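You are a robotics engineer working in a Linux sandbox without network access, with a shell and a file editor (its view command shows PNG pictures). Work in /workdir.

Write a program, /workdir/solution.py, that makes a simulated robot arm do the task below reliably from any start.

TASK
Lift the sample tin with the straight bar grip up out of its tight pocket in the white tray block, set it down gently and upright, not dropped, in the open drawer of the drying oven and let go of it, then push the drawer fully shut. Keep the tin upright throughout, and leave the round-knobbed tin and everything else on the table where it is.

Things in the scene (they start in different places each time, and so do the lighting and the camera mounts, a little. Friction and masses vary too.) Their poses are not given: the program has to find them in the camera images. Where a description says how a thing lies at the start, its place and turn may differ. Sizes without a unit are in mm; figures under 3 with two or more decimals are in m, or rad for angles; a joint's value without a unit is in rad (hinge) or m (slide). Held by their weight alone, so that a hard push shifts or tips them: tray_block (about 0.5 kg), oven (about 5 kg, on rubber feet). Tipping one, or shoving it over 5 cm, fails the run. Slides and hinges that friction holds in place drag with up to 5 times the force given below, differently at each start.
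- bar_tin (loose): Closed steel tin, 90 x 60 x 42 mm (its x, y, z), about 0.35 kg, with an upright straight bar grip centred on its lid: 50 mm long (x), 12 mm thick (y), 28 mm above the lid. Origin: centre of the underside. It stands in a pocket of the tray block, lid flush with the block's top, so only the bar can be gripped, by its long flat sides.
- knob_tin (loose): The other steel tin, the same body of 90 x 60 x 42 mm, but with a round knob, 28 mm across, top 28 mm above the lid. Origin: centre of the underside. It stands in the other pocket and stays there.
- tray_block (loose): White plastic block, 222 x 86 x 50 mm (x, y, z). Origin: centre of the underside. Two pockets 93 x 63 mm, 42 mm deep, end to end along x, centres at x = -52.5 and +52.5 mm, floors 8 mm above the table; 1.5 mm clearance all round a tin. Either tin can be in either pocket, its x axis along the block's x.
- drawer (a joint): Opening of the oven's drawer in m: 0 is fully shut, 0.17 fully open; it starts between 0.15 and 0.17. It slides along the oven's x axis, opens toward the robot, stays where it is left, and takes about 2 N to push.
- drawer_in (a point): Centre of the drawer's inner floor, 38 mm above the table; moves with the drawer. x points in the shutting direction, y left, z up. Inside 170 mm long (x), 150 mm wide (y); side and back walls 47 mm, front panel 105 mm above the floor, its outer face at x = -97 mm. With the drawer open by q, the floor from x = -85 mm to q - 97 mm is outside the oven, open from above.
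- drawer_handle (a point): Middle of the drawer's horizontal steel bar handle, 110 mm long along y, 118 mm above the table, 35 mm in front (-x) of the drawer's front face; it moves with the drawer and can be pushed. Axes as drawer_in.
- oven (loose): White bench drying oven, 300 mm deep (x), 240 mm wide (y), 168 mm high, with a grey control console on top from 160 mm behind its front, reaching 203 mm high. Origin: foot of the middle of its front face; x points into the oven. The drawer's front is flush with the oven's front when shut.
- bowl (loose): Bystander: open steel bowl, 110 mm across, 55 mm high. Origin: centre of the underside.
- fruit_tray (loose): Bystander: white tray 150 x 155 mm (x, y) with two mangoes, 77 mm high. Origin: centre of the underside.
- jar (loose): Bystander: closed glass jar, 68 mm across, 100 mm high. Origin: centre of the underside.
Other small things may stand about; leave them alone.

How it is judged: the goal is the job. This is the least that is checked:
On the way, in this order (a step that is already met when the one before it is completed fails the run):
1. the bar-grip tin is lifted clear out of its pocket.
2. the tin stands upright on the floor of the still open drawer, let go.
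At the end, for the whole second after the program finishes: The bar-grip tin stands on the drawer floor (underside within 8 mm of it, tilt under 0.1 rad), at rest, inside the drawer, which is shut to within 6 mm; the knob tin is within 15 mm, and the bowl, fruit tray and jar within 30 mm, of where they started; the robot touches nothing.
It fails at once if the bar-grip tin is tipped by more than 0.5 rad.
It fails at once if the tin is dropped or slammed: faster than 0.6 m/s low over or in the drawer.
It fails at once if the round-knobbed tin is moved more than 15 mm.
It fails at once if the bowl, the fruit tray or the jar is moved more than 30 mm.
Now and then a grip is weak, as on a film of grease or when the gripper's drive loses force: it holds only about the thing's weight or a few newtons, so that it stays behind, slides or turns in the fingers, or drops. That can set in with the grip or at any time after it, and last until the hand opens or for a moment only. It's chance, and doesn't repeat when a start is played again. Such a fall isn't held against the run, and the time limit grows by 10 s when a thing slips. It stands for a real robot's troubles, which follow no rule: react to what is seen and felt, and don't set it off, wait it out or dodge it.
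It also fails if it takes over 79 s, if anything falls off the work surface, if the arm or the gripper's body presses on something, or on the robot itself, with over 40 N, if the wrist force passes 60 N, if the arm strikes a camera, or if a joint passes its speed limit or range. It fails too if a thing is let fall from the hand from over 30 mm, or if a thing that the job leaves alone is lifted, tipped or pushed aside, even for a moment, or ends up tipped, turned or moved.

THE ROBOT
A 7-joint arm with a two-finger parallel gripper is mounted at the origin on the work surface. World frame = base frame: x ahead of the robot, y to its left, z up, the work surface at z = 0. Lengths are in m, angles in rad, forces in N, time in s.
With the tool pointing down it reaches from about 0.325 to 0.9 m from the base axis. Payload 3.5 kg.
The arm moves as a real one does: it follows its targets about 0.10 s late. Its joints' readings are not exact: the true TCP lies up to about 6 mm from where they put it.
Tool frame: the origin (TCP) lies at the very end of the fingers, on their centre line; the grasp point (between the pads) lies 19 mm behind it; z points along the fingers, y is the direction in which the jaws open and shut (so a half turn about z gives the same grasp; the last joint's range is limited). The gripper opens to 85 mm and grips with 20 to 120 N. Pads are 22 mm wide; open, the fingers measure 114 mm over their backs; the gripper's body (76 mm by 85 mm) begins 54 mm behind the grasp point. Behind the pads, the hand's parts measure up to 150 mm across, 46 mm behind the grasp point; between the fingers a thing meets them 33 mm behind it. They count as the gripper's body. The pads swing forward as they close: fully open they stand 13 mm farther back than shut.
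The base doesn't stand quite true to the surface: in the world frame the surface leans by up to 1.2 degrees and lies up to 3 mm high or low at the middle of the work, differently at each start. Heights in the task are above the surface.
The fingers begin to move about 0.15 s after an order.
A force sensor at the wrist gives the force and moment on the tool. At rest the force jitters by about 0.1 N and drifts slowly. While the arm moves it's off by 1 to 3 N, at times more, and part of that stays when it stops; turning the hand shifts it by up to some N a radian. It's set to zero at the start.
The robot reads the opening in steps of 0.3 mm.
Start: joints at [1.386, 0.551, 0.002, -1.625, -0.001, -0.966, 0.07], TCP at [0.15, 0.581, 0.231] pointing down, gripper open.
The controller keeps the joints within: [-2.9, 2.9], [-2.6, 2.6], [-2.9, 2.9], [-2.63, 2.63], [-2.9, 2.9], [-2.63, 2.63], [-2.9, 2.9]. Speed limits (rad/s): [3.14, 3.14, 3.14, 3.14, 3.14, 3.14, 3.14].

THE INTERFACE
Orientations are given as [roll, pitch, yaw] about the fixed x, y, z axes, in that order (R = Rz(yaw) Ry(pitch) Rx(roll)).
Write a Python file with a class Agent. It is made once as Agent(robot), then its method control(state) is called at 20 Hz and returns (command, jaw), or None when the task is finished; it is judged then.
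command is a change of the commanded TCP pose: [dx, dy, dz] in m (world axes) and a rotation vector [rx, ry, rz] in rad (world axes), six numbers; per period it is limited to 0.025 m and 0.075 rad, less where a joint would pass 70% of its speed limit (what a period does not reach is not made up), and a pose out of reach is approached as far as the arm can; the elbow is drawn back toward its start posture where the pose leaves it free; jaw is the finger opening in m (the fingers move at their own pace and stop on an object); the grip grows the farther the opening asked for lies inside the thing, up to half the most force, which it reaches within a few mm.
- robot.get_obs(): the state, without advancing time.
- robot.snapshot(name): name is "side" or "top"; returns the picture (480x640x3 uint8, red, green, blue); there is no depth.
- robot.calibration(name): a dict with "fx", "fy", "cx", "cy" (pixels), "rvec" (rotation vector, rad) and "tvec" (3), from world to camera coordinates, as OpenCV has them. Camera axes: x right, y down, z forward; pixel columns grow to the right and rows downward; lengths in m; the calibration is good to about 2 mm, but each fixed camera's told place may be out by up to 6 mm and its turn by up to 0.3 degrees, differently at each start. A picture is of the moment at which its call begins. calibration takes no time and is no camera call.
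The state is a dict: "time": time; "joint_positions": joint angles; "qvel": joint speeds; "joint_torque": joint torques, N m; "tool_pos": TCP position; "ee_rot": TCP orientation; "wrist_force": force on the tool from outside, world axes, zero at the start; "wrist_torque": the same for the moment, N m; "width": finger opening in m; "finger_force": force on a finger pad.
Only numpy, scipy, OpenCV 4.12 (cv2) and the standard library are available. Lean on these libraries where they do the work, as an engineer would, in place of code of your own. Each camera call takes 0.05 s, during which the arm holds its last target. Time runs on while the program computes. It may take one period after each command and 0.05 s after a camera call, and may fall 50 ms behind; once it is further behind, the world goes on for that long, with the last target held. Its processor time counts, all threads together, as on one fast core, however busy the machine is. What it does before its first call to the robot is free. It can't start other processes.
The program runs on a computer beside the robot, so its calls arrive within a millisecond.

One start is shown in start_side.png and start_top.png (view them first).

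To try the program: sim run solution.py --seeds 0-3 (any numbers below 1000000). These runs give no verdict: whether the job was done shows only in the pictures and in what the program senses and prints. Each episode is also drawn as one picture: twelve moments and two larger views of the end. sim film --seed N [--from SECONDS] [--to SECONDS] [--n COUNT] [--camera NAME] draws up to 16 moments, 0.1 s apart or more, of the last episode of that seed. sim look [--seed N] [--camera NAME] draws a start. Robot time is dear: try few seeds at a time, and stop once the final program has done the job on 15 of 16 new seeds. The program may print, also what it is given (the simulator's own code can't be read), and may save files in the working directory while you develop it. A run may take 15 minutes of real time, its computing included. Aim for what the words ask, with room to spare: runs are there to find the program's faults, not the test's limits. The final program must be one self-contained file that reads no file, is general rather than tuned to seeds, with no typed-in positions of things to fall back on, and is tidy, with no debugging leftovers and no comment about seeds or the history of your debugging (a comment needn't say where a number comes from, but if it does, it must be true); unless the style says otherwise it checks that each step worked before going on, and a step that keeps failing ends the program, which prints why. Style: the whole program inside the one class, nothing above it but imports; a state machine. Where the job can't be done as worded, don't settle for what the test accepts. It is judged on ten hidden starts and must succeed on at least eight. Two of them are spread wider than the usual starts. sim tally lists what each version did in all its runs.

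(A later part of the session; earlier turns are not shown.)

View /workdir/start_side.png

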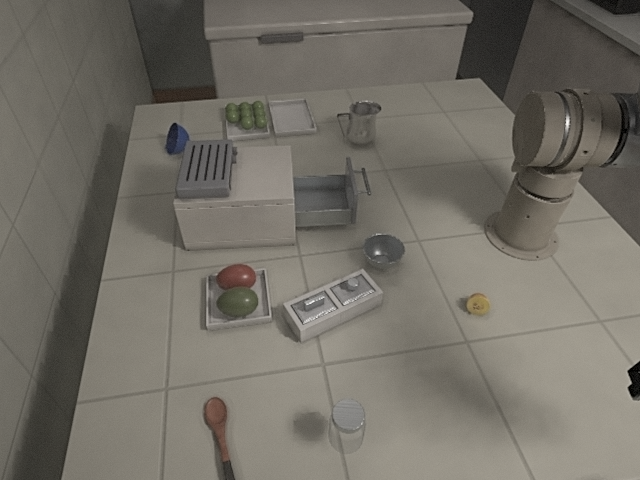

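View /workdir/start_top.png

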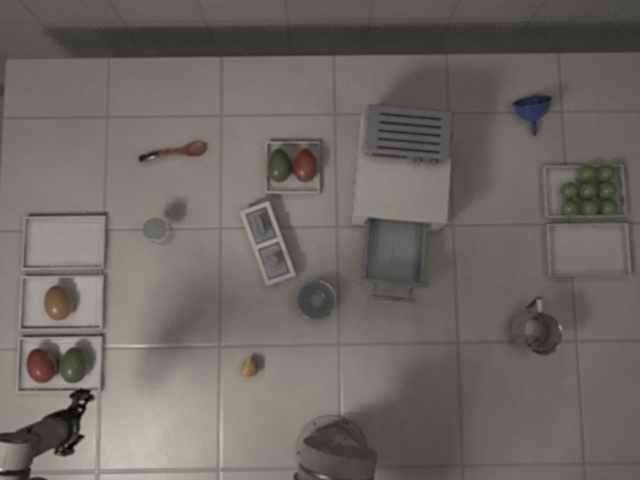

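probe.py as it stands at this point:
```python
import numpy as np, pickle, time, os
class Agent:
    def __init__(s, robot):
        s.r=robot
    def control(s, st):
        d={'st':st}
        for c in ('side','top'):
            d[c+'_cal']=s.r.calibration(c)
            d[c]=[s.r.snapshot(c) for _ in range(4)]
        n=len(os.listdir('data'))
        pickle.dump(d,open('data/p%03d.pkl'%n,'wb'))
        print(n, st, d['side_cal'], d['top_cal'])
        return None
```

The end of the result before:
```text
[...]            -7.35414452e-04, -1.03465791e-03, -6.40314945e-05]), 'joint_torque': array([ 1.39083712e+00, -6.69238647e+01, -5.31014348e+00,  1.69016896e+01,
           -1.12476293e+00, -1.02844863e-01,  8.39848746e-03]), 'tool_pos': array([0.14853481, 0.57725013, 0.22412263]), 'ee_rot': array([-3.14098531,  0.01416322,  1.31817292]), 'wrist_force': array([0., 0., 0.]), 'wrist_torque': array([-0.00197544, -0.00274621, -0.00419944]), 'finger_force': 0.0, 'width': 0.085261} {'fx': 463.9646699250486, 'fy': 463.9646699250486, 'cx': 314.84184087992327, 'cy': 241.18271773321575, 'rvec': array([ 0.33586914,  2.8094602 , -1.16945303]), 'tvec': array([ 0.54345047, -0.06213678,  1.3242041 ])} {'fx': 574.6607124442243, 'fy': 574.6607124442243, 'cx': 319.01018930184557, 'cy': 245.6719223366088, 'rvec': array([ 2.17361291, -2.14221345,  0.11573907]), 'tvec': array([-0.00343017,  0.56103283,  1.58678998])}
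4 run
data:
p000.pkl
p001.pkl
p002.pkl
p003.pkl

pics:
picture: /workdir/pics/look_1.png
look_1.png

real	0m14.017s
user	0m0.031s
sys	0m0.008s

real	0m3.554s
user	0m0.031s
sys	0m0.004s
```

```bash
cd /workdir; sim run probe.py --seeds 4-15 | grep -E '^seed|^    [0-9]+ \{' | cut -c1-30; ls data; cat > v.py <<'E'
import pickle,cv2,numpy as np,glob
D=[pickle.load(open(f,'rb')) for f in sorted(glob.glob('data/p*.pkl'))]
for c in ('top','side'):
  for k in range(0,len(D),8):
    ims=[d[c][0][:,:,::-1] for d in D[k:k+8]]
    ims=[i[40:400,120:540] if c=='top' else i[80:440,100:520] for i in ims]
    cv2.imwrite(f'pics/{c}{k}.png',np.vstack([np.hstack(ims[:4]),np.hstack(ims[4:8])]))
E
python3 v.py
```

View /workdir/pics/top0.png

View /workdir/pics/side0.png

View /workdir/pics/top8.png

View /workdir/pics/side8.png

```text
seed 4: ran (1.7 s)
    5 {'time': 0.0, 'joint_pos
seed 5: ran (1.7 s)
    4 {'time': 0.0, 'joint_pos
seed 6: ran (1.7 s)
    6 {'time': 0.0, 'joint_pos
seed 7: ran (1.7 s)
    7 {'time': 0.0, 'joint_pos
seed 8: ran (1.7 s)
    8 {'time': 0.0, 'joint_pos
seed 9: ran (1.7 s)
    9 {'time': 0.0, 'joint_pos
seed 10: ran (1.7 s)
    10 {'time': 0.0, 'joint_po
seed 11: ran (1.7 s)
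    11 {'time': 0.0, 'joint_po
seed 12: ran (1.7 s)
    12 {'time': 0.0, 'joint_po
seed 13: ran (1.7 s)
    13 {'time': 0.0, 'joint_po
seed 14: ran (1.7 s)
    15 {'time': 0.0, 'joint_po
seed 15: ran (1.7 s)
    14 {'time': 0.0, 'joint_po
p000.pkl
p001.pkl
p002.pkl
p003.pkl
p004.pkl
p005.pkl
p006.pkl
p007.pkl
p008.pkl
p009.pkl
p010.pkl
p011.pkl
p012.pkl
p013.pkl
p014.pkl
p015.pkl
```

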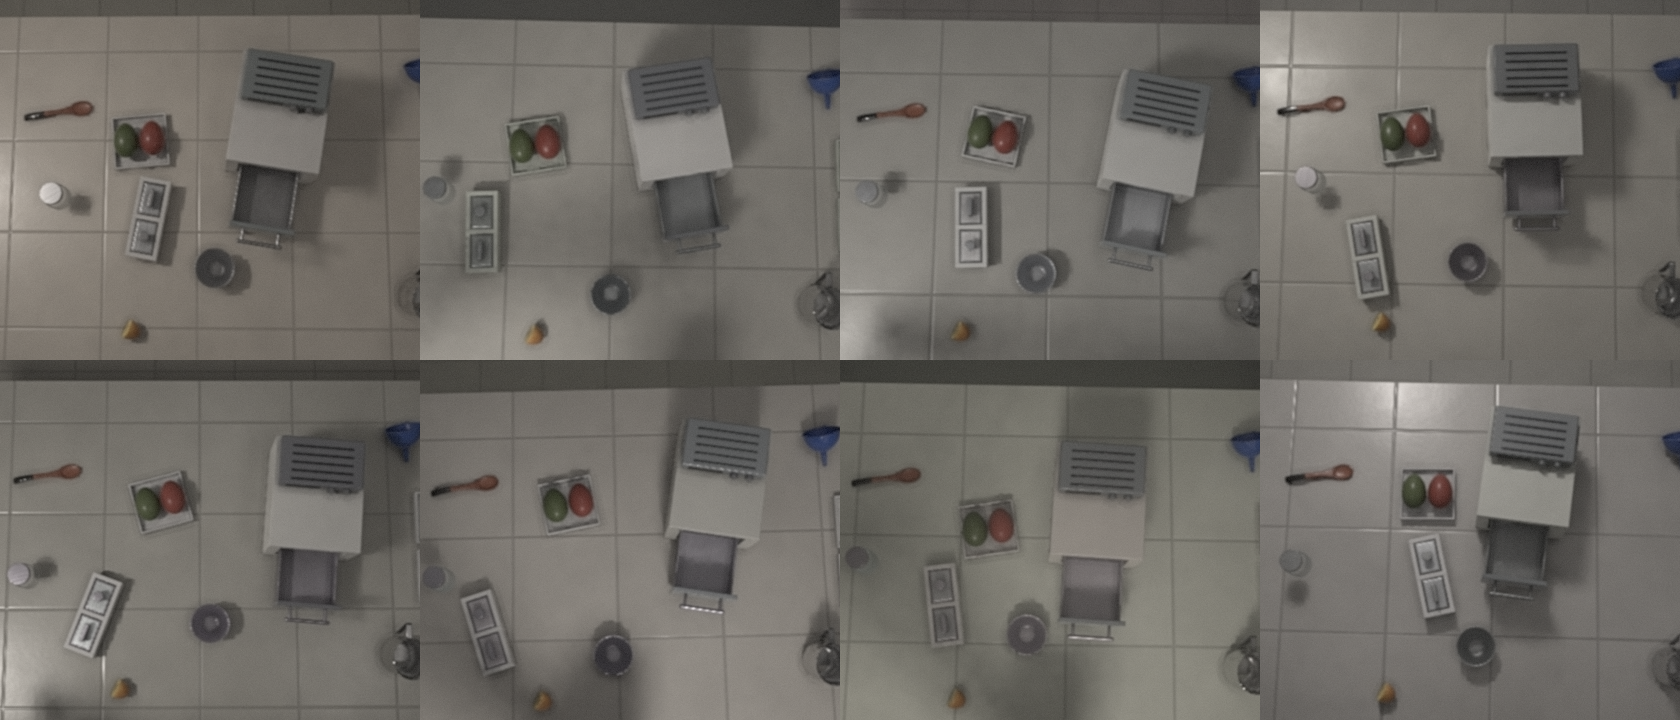

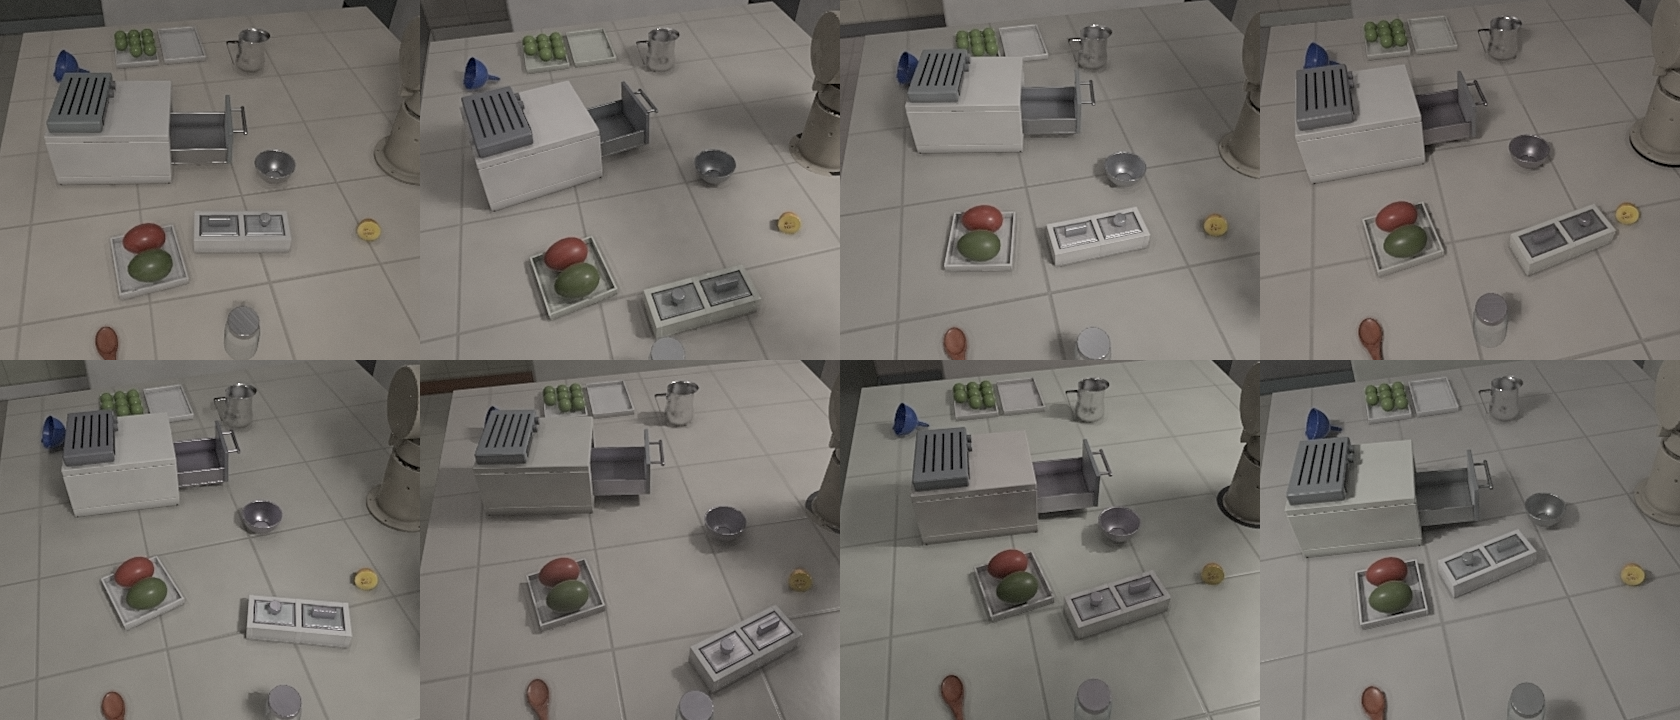

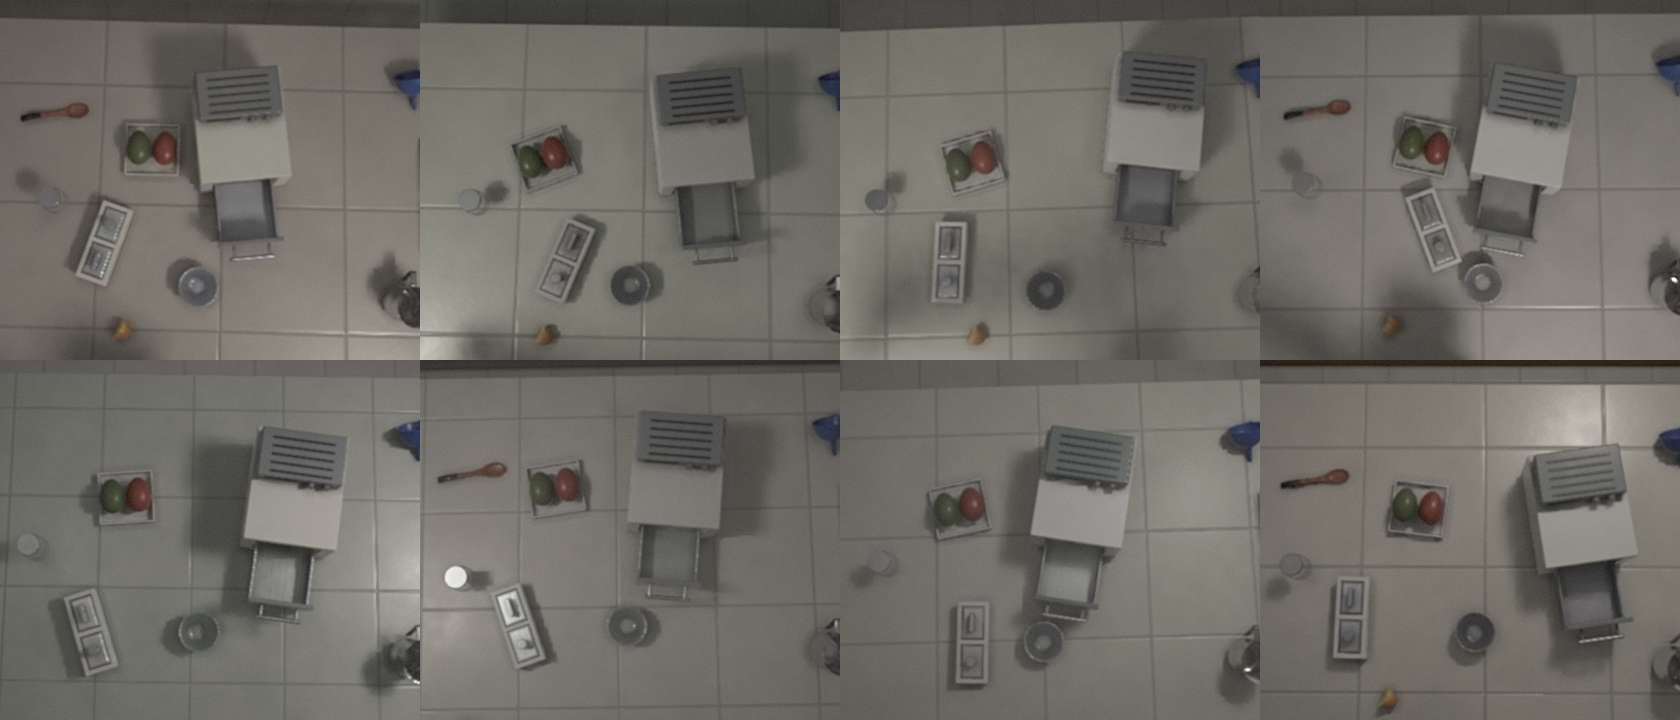

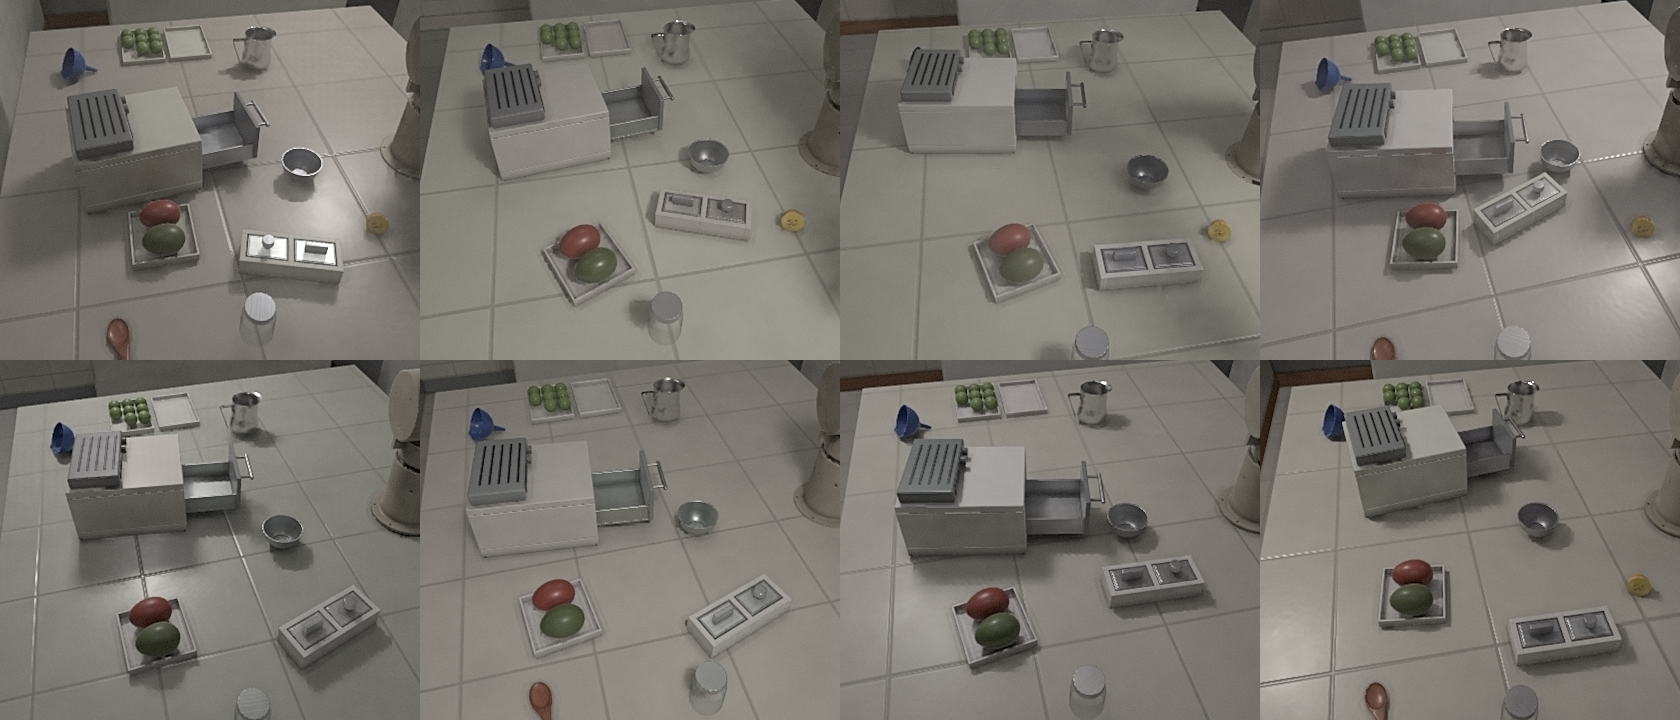

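```bash
cd /workdir; cat > v.py <<'E'
import pickle,cv2,numpy as np,glob
D=[pickle.load(open(f,'rb')) for f in sorted(glob.glob('data/p*.pkl'))]
def z(d,c,x,y,w,h,s):
    im=np.mean(d[c],0)[y:y+h,x:x+w,::-1]
    return np.clip(cv2.resize(im,None,fx=s,fy=s,interpolation=cv2.INTER_CUBIC)*1.5,0,255).astype('uint8')
cv2.imwrite('pics/a.png',np.vstack([z(D[0],'side',140,140,280,210,5)]))
cv2.imwrite('pics/b.png',np.vstack([z(D[0],'top',230,80,240,240,5)]))
for c in('side','top'):
  a=np.array(D[0][c],float);print(c,(a[0]-a[1]).std(), a.mean((1,2,3)))
  for d in D[:6]:
    R=cv2.Rodrigues(d[c+'_cal']['rvec'])[0];print(-R.T@d[c+'_cal']['tvec'])
E
python3 v.py
```

View /workdir/pics/a.png

View /workdir/pics/b.png

```text
side 3.035895334641815 [100.63508247 100.63734049 100.64291341 100.639949  ]
[0.74572086 0.82232372 0.91228042]
[0.77866546 0.82497028 0.88865399]
[0.74775178 0.81649397 0.9086412 ]
[0.74712726 0.8319275  0.89577529]
[0.75420575 0.80778194 0.92396757]
[0.75091184 0.83861858 0.88912105]
top 2.7787922891973147 [102.03788303 102.04272895 102.04336372 102.03889757]
[ 0.37255542 -0.01954003  1.61244755]
[0.40716099 0.03327607 1.61574974]
[ 0.38163839 -0.00735243  1.63354639]
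[ 0.37451013 -0.01013277  1.64082648]
[ 0.38488027 -0.01768996  1.64317238]
[0.41637729 0.00811536 1.64167126]
```

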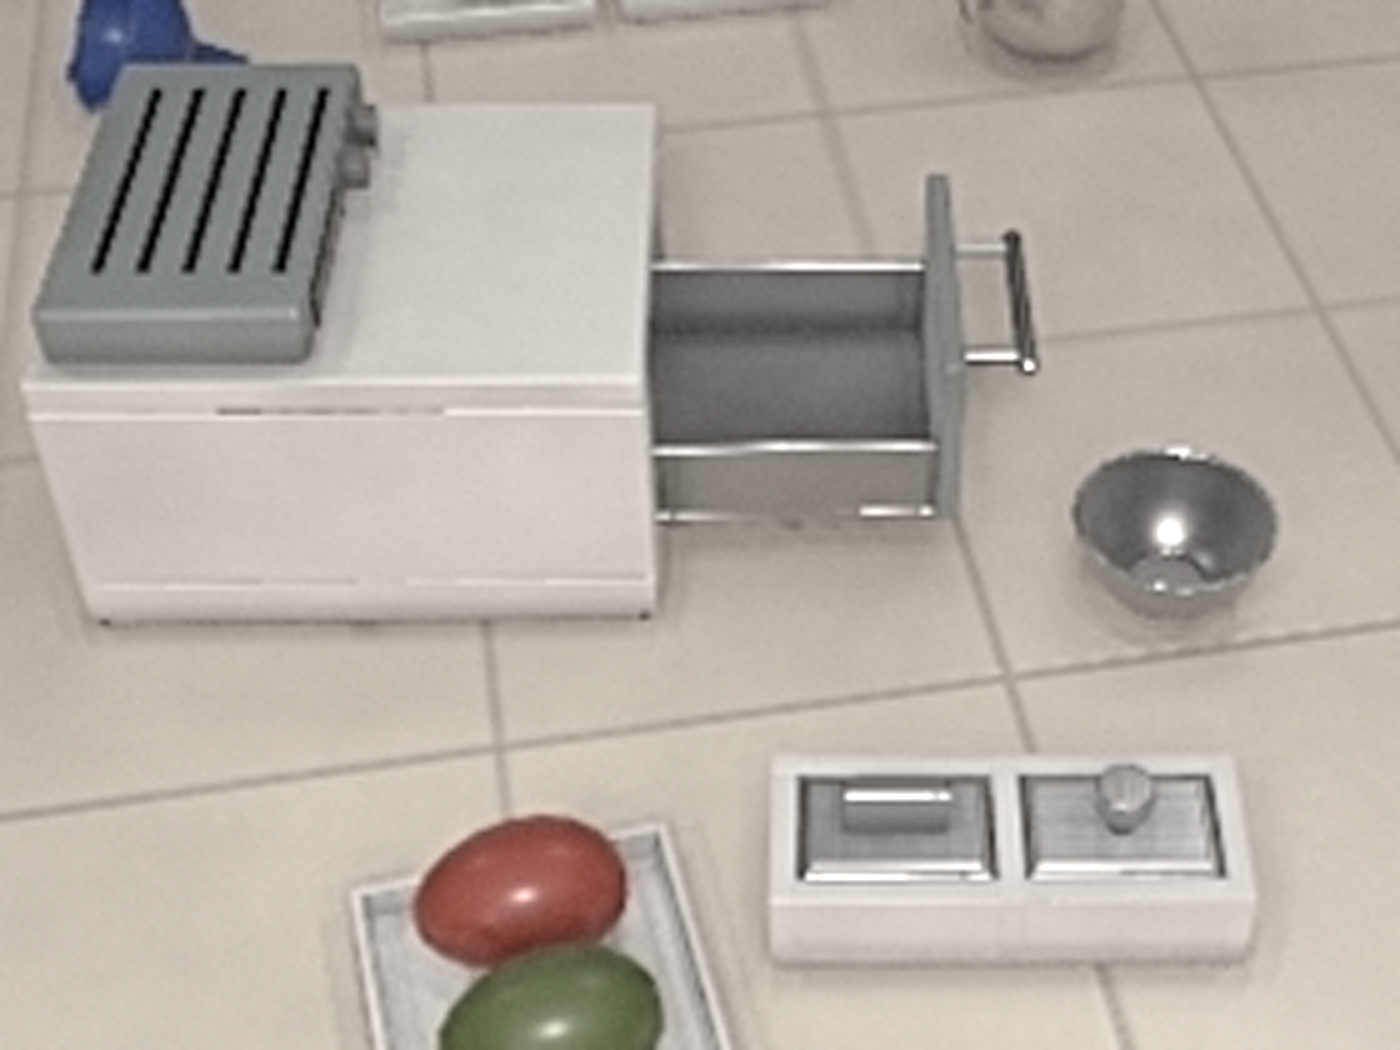

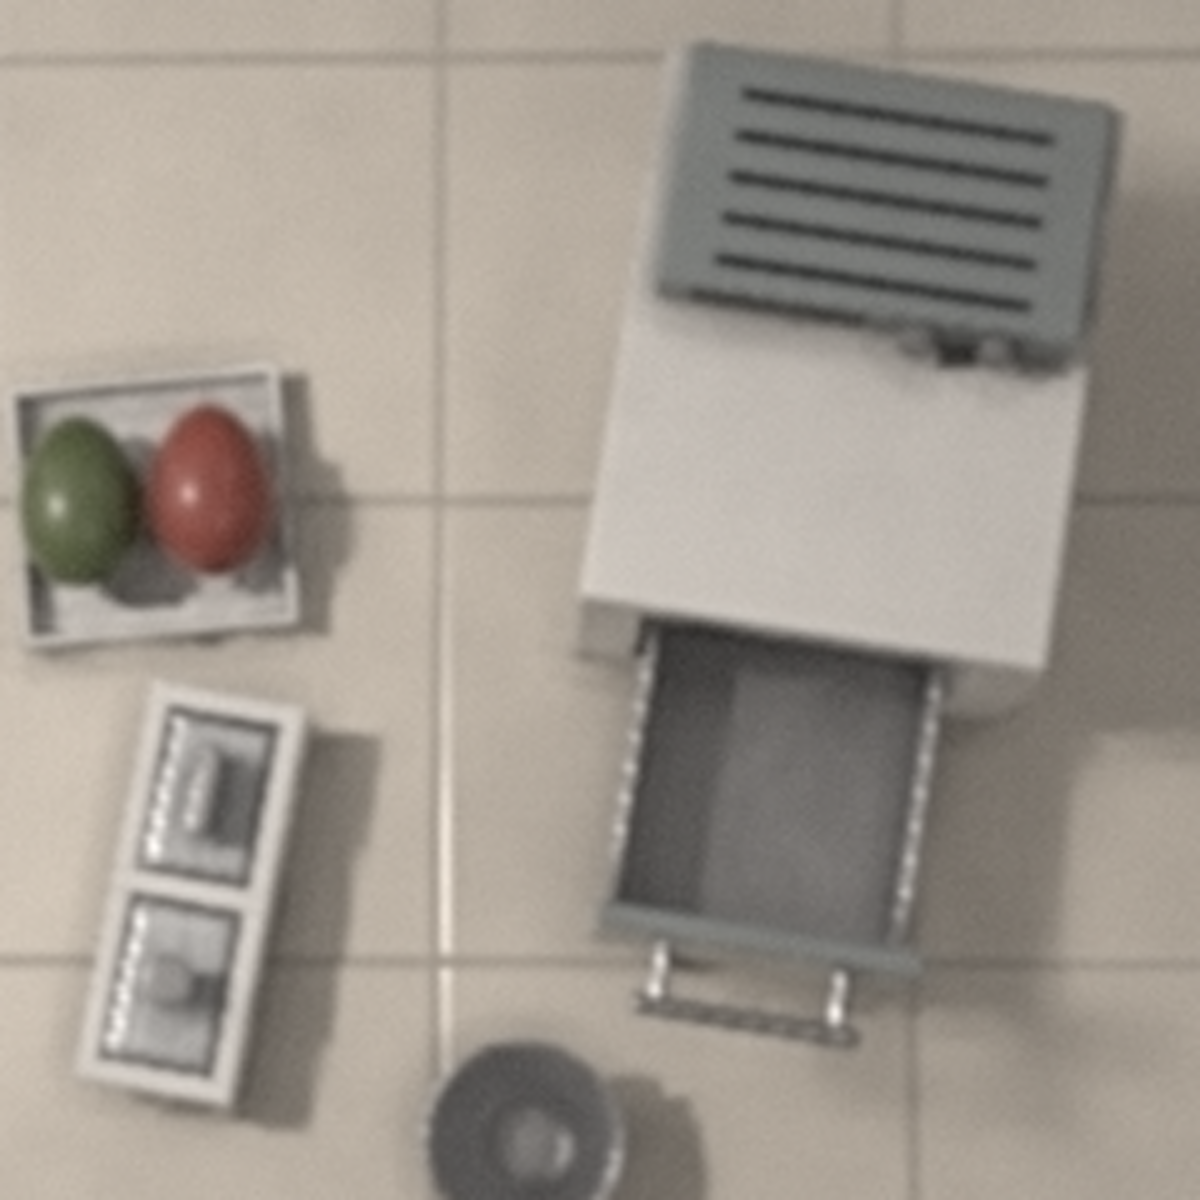

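```bash
cd /workdir; cat > lib.py <<'E'
import pickle,cv2,numpy as np,glob
def load(): return [pickle.load(open(f,'rb')) for f in sorted(glob.glob('data/p*.pkl'))]
def P(cal):
    K=np.array([[cal['fx'],0,cal['cx']],[0,cal['fy'],cal['cy']],[0,0,1]])
    return K@np.c_[cv2.Rodrigues(cal['rvec'])[0],cal['tvec']]
def ortho(im,Pm,pose,z,box,res):
    x,y,a=pose;c,s=np.cos(a),np.sin(a)
    A=np.array([[c,-s,x],[s,c,y],[0,0,z],[0,0,1]])@np.array([[res,0,box[0]],[0,res,box[2]],[0,0,1]])
    return cv2.warpPerspective(im,Pm@A,(int(round((box[1]-box[0])/res))+1,int(round((box[3]-box[2])/res))+1),flags=cv2.INTER_LINEAR|cv2.WARP_INVERSE_MAP,borderMode=cv2.BORDER_REPLICATE)
def unproj(Pm,u,v,z):
    H=np.c_[Pm[:,0],Pm[:,1],Pm[:,2]*z+Pm[:,3]];p=np.linalg.solve(H,[u,v,1]);return p[:2]/p[2]
E
cat > v.py <<'E'
from lib import *
D=load();d=D[0];Pm=P(d['top_cal'])
f=lambda x,y,z:unproj(Pm,230+(x+.5)/5-.5,80+(y+.5)/5-.5,z)
a,b=f(582,597,.168),f(1046,668,.168);print(a,b,np.linalg.norm(a-b))
c=(a+b)/2;yaw=np.arctan2(*(a-b)[::-1])-np.pi/2;print(c,yaw)
rows=[]
for cam in('top','side'):
  im=np.mean(d[cam],0).astype('f4')[:,:,::-1]*1.5
  r=[]
  for z,box in((.203,(.14,.32,-.14,.14)),(.143,(-.23,.02,-.14,.14)),(.085,(-.23,.02,-.14,.14))):
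    o=ortho(im,P(d[cam+'_cal']),(*c,yaw),z,box,.0004).clip(0,255).astype('u1')
    for x in np.arange(-.22,.32,.02):
        u=int((x-box[0])/.0004);cv2.line(o,(u,0),(u,15),(0,0,255));cv2.putText(o,'%d'%round(x*1e3),(u-12,28),0,.35,(0,0,255))
    for y in np.arange(-.12,.14,.02):
        u=int((y-box[2])/.0004);cv2.line(o,(0,u),(15,u),(0,0,255));cv2.putText(o,'%d'%round(y*1e3),(16,u+3),0,.35,(0,0,255))
    r.append(o)
  rows.append(np.hstack(r))
cv2.imwrite('pics/a.png',np.vstack(rows))
E
python3 v.py
```

View /workdir/pics/a.png

```text
[ 0.67954888 -0.03473938] [ 0.6416026  -0.26961605] 0.23792219634565698
[ 0.66057574 -0.15217771] -0.16017433832606276
```

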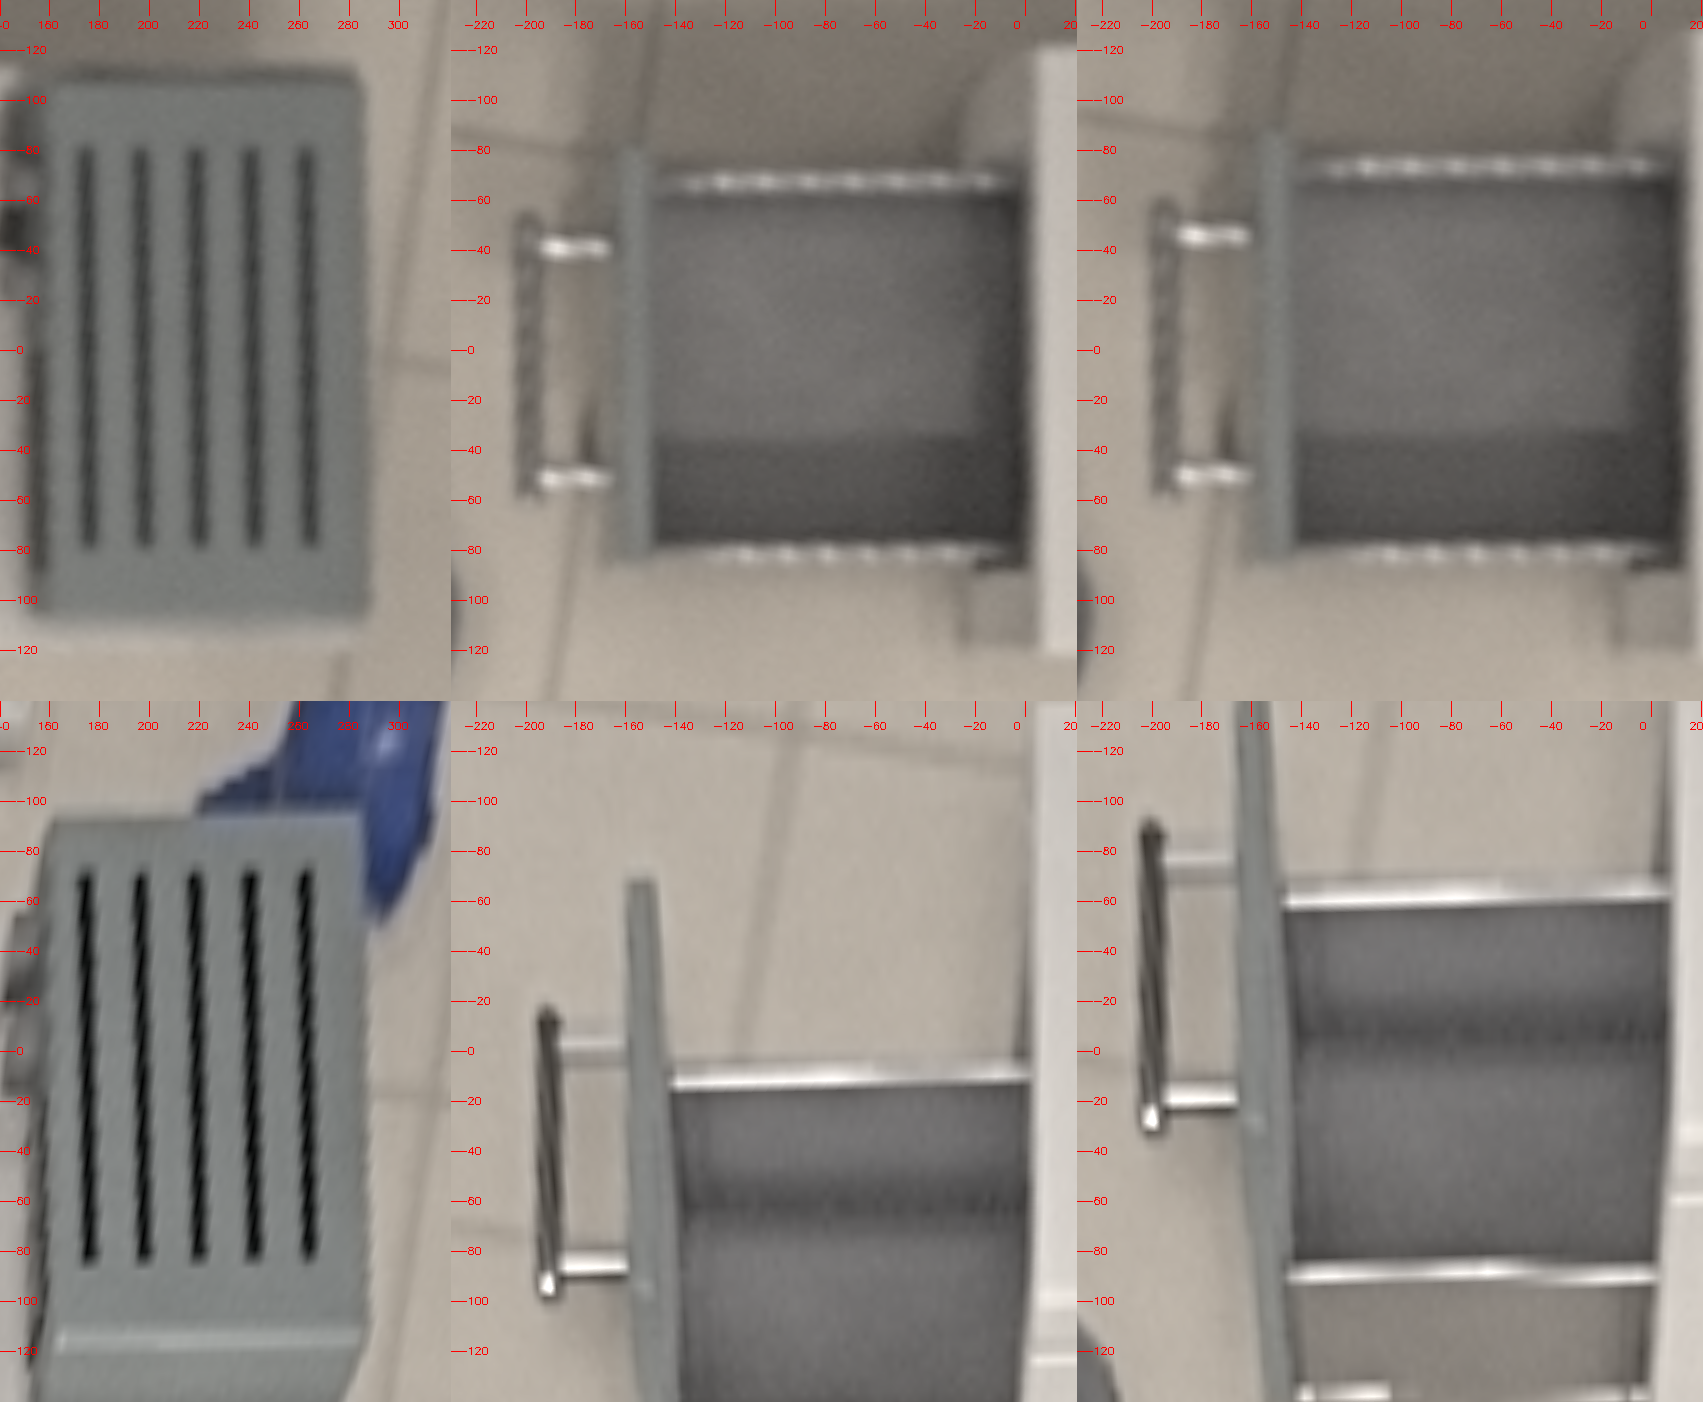

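```bash
cd /workdir; cat > per.py <<'E'
from lib import *
from scipy.optimize import minimize
import time
cv2.setNumThreads(1)
def grid(box,res):
    return np.meshgrid(box[0]+res*np.arange(int(round((box[1]-box[0])/res))+1),box[2]+res*np.arange(int(round((box[3]-box[2])/res))+1))
def rect(X,Y,cx,hx,hy): return np.maximum(abs(X-cx)-hx,abs(Y)-hy)
def block_t(res):
    box=(-.108,.108,-.042,.042);X,Y=grid(box,res)
    d=rect(abs(X),Y,.0525,.045,.030)
    return box,(-np.exp(-(d/.003)**2)).astype('f4'),(d>-.002).astype('f4')
def vent_t(res):
    box=(-.06,.06,-.099,.099);X,Y=grid(box,res)
    d=np.min([rect(X,Y,.022*k,0,.077) for k in range(-2,3)],0).clip(0)
    return box,(-np.exp(-(d/.004)**2)).astype('f4'),np.ones(X.shape,'f4')
def ncc(o,t,m):
    a=o[m>0];b=t[m>0];a=a-a.mean();b=b-b.mean();return a@b/np.sqrt((a@a+len(a)*.02**2)*(b@b))
def search(im,Pm,tf,z,step,n=4):
    res=.003;box,t,m=tf(res);out=[]
    t0=(t-(t*m).sum()/m.sum())*m;t0/=np.linalg.norm(t0);N=m.sum()
    area=(.15,1.15,-.65,.65);o=ortho(im,Pm,(0,0,0),z,area,res);o=o-o.mean()
    r=int(np.hypot(*t.shape)/2)+1
    for a in np.arange(-np.pi/2,np.pi/2,step):
        M=cv2.getRotationMatrix2D(((t.shape[1]-1)/2,(t.shape[0]-1)/2),-np.degrees(a),1);M[:,2]+=[r-(t.shape[1]-1)/2,r-(t.shape[0]-1)/2]
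        T,Mk=(cv2.warpAffine(k,M,(2*r+1,2*r+1)) for k in(t0,m))
        T-=Mk*T.sum()/Mk.sum()
        s=cv2.filter2D(o,-1,T);mu=cv2.filter2D(o,-1,Mk/N);v=cv2.filter2D(o*o,-1,Mk/N)-mu*mu
        s/=np.sqrt(N*(v.clip(0)+.03**2))
        _,b,_,(u,w)=cv2.minMaxLoc(s);out.append((b,area[0]+u*res,area[2]+w*res,a))
    return sorted(out,reverse=True)
def refine(im,Pm,tf,z,p):
    res=.0015;box,t,m=tf(res)
    sc=np.array([.003,.003,.03])
    f=lambda q:-ncc(ortho(im,Pm,p+q*sc,z,box,res),t,m)
    r=minimize(f,np.zeros(3),method='Nelder-Mead',options=dict(initial_simplex=np.r_[np.zeros((1,3)),np.eye(3)],xatol=.03,fatol=1e-4))
    return p+r.x*sc,-r.fun
def slide(im,Pm,tf,z,p,r=.024):
    res=.0015;box,t,m=tf(res)
    o=ortho(im,Pm,p,z,np.array(box)+[-r,r,-r,r],res)
    s=cv2.matchTemplate(o,t,cv2.TM_CCOEFF_NORMED,mask=m);_,b,_,(u,v)=cv2.minMaxLoc(s)
    dx,dy=u*res-r,v*res-r;c,sn=np.cos(p[2]),np.sin(p[2])
    return p+[c*dx-sn*dy,sn*dx+c*dy,0]
def gray(ims): return np.log(np.mean(ims,(0,3)).astype('f4')+10)
if __name__=='__main__':
  D=load();R=[];tiles=[]
  np.set_printoptions(precision=4,suppress=True,linewidth=200)
  for d in D:
    g={c:gray(d[c]) for c in('top','side')};Pm={c:P(d[c+'_cal']) for c in g};r={}
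    for name,tf,z in(('block',block_t,.05),('vent',vent_t,.203)):
        t=time.time();o=search(g['top'],Pm['top'],tf,z,.08)
        p,s=refine(g['top'],Pm['top'],tf,z,np.array(o[0][1:]))
        p2,s2=refine(g['side'],Pm['side'],tf,z,slide(g['side'],Pm['side'],tf,z,p))
        nx=[k[0] for k in o if np.hypot(k[1]-p[0],k[2]-p[1])>.06]
        print(name,p,'%.2f next %.2f | %.2f %.2f'%(o[0][0],nx[0] if nx else 0,s,s2),(p2-p)*1e3,'%.2f'%(time.time()-t))
        r[name]=dict(top=p,side=p2)
    R.append(r)
    tiles.append(np.hstack([ortho(np.mean(d[c],0).astype('f4')[:,:,::-1]*1.4,Pm[c],r['block'][c],z,(-.12,.12,-.055,.055),.0006) for c,z in(('top',.078),('side',.078))]))
  pickle.dump(R,open('data/R.pk','wb'))
  cv2.imwrite('pics/a.png',np.hstack([np.vstack(tiles[:8]),np.vstack(tiles[8:16])]))
E
python3 per.py
```

View /workdir/pics/a.png

```text
block [ 0.5421  0.1802 -0.1832] 0.71 next 0.52 | 0.86 0.72 [2.4686 4.2561 4.2726] 3.65
vent [ 0.8765 -0.1887 -0.1706] 0.76 next 0.33 | 0.97 0.92 [ 0.8346  7.4397 -1.0269] 3.61
block [0.5085 0.3791 0.0393] 0.70 next 0.58 | 0.80 0.87 [ 4.0059 -8.8658  9.4991] 3.43
vent [ 0.8709 -0.1279  0.1767] 0.84 next 0.41 | 0.95 0.93 [ 4.0476 -1.1031  2.3323] 3.43
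block [0.5214 0.2016 0.0294] 0.83 next 0.62 | 0.92 0.76 [-1.9573  0.6036  9.2647] 3.37
vent [ 0.8336 -0.313  -0.2013] 0.89 next 0.34 | 0.97 0.92 [-0.0578 12.823   2.2833] 3.40
block [0.4141 0.258  0.1887] 0.79 next 0.52 | 0.89 0.80 [  4.7461  10.2345 -12.6228] 3.76
vent [ 0.9001 -0.192   0.0321] 0.85 next 0.33 | 0.94 0.90 [ 1.6477 -1.5902 -2.0493] 3.56
block [ 0.4421  0.2983 -0.3668] 0.78 next 0.64 | 0.92 0.78 [-0.5901 -2.6885  2.6741] 3.30
vent [ 0.8193 -0.3201 -0.0963] 0.79 next 0.34 | 0.96 0.90 [ 6.0901 10.7691  8.3911] 3.34
block [ 1.1495  0.4867 -1.5722] 0.66 next 0.65 | 0.41 0.34 [ -2.0427 -46.3214  25.7946] 3.42
vent [ 0.8804 -0.2814 -0.1693] 0.71 next 0.35 | 0.91 0.95 [4.5588 3.1536 5.0341] 3.46
block [0.4867 0.2618 0.1466] 0.69 next 0.58 | 0.90 0.91 [-1.206   3.3067  0.6838] 3.43
vent [ 0.8301 -0.1537 -0.0489] 0.84 next 0.39 | 0.94 0.93 [-1.9235  3.201  -1.2967] 3.48
block [0.559  0.1063 0.2406] 0.70 next 0.46 | 0.89 0.86 [ 0.7359  0.2541 -9.4064] 3.40
vent [ 0.9081 -0.1594 -0.1155] 0.73 next 0.35 | 0.85 0.91 [1.9285 0.6665 1.5088] 3.38
block [ 0.4729  0.276  -0.3139] 0.64 next 0.60 | 0.83 0.78 [-2.4185 -3.263   2.8639] 3.32
vent [ 0.8583 -0.0812  0.1153] 0.87 next 0.30 | 0.96 0.94 [-1.3776 -3.6296  0.0034] 3.31
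block [ 0.4477  0.1742 -0.3826] 0.81 next 0.52 | 0.92 0.78 [-2.1179  6.6458 21.7313] 3.28
vent [ 0.8672 -0.1809  0.11  ] 0.87 next 0.36 | 0.96 0.91 [-4.2481 21.1983  5.3245] 3.28
block [ 0.4352  0.2965 -0.0629] 0.70 next 0.67 | 0.84 0.84 [ 5.235  -2.1051 13.6119] 3.28
vent [ 0.8798 -0.2899 -0.1448] 0.85 next 0.31 | 0.96 0.95 [ 9.1487 11.922   3.0898] 3.29
block [0.4899 0.1036 0.3582] 0.73 next 0.63 | 0.85 0.88 [15.9036  1.429  -2.3859] 3.31
vent [ 0.8264 -0.1564 -0.1848] 0.81 next 0.36 | 0.97 0.95 [16.2529 -4.1964  2.1341] 3.33
block [0.3863 0.322  0.3221] 0.60 next 0.48 | 0.75 0.86 [ 2.1141 -3.6184 -4.699 ] 3.33
vent [ 0.8321 -0.2287 -0.1288] 0.82 next 0.36 | 0.94 0.74 [  4.2276 -17.2072   5.749 ] 3.35
block [0.4172 0.3128 0.3284] 0.61 next 0.47 | 0.83 0.91 [-13.1041 -12.4583   5.6387] 3.38
vent [ 0.8882 -0.138  -0.1   ] 0.80 next 0.36 | 0.96 0.92 [-9.4222 -0.7553  2.5271] 3.37
block [ 0.3884  0.2014 -0.0324] 0.68 next 0.66 | 0.87 0.83 [ 1.9561  0.5192 -1.4279] 3.32
vent [ 0.8563 -0.1229 -0.1895] 0.66 next 0.31 | 0.80 0.80 [-1.4954  1.3979 -3.638 ] 3.30
block [ 0.4542  0.329  -0.0208] 0.69 next 0.48 | 0.89 0.83 [ 8.4669 -3.9417 -8.0797] 3.28
vent [ 0.8333 -0.2684  0.1472] 0.46 next 0.40 | 0.57 0.89 [-17.2327 -15.7085   0.185 ] 3.29
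[ WARN:0@110.652] global loadsave.cpp:1063 imwrite_ Unsupported depth image for selected encoder is fallbacked to CV_8U.
```

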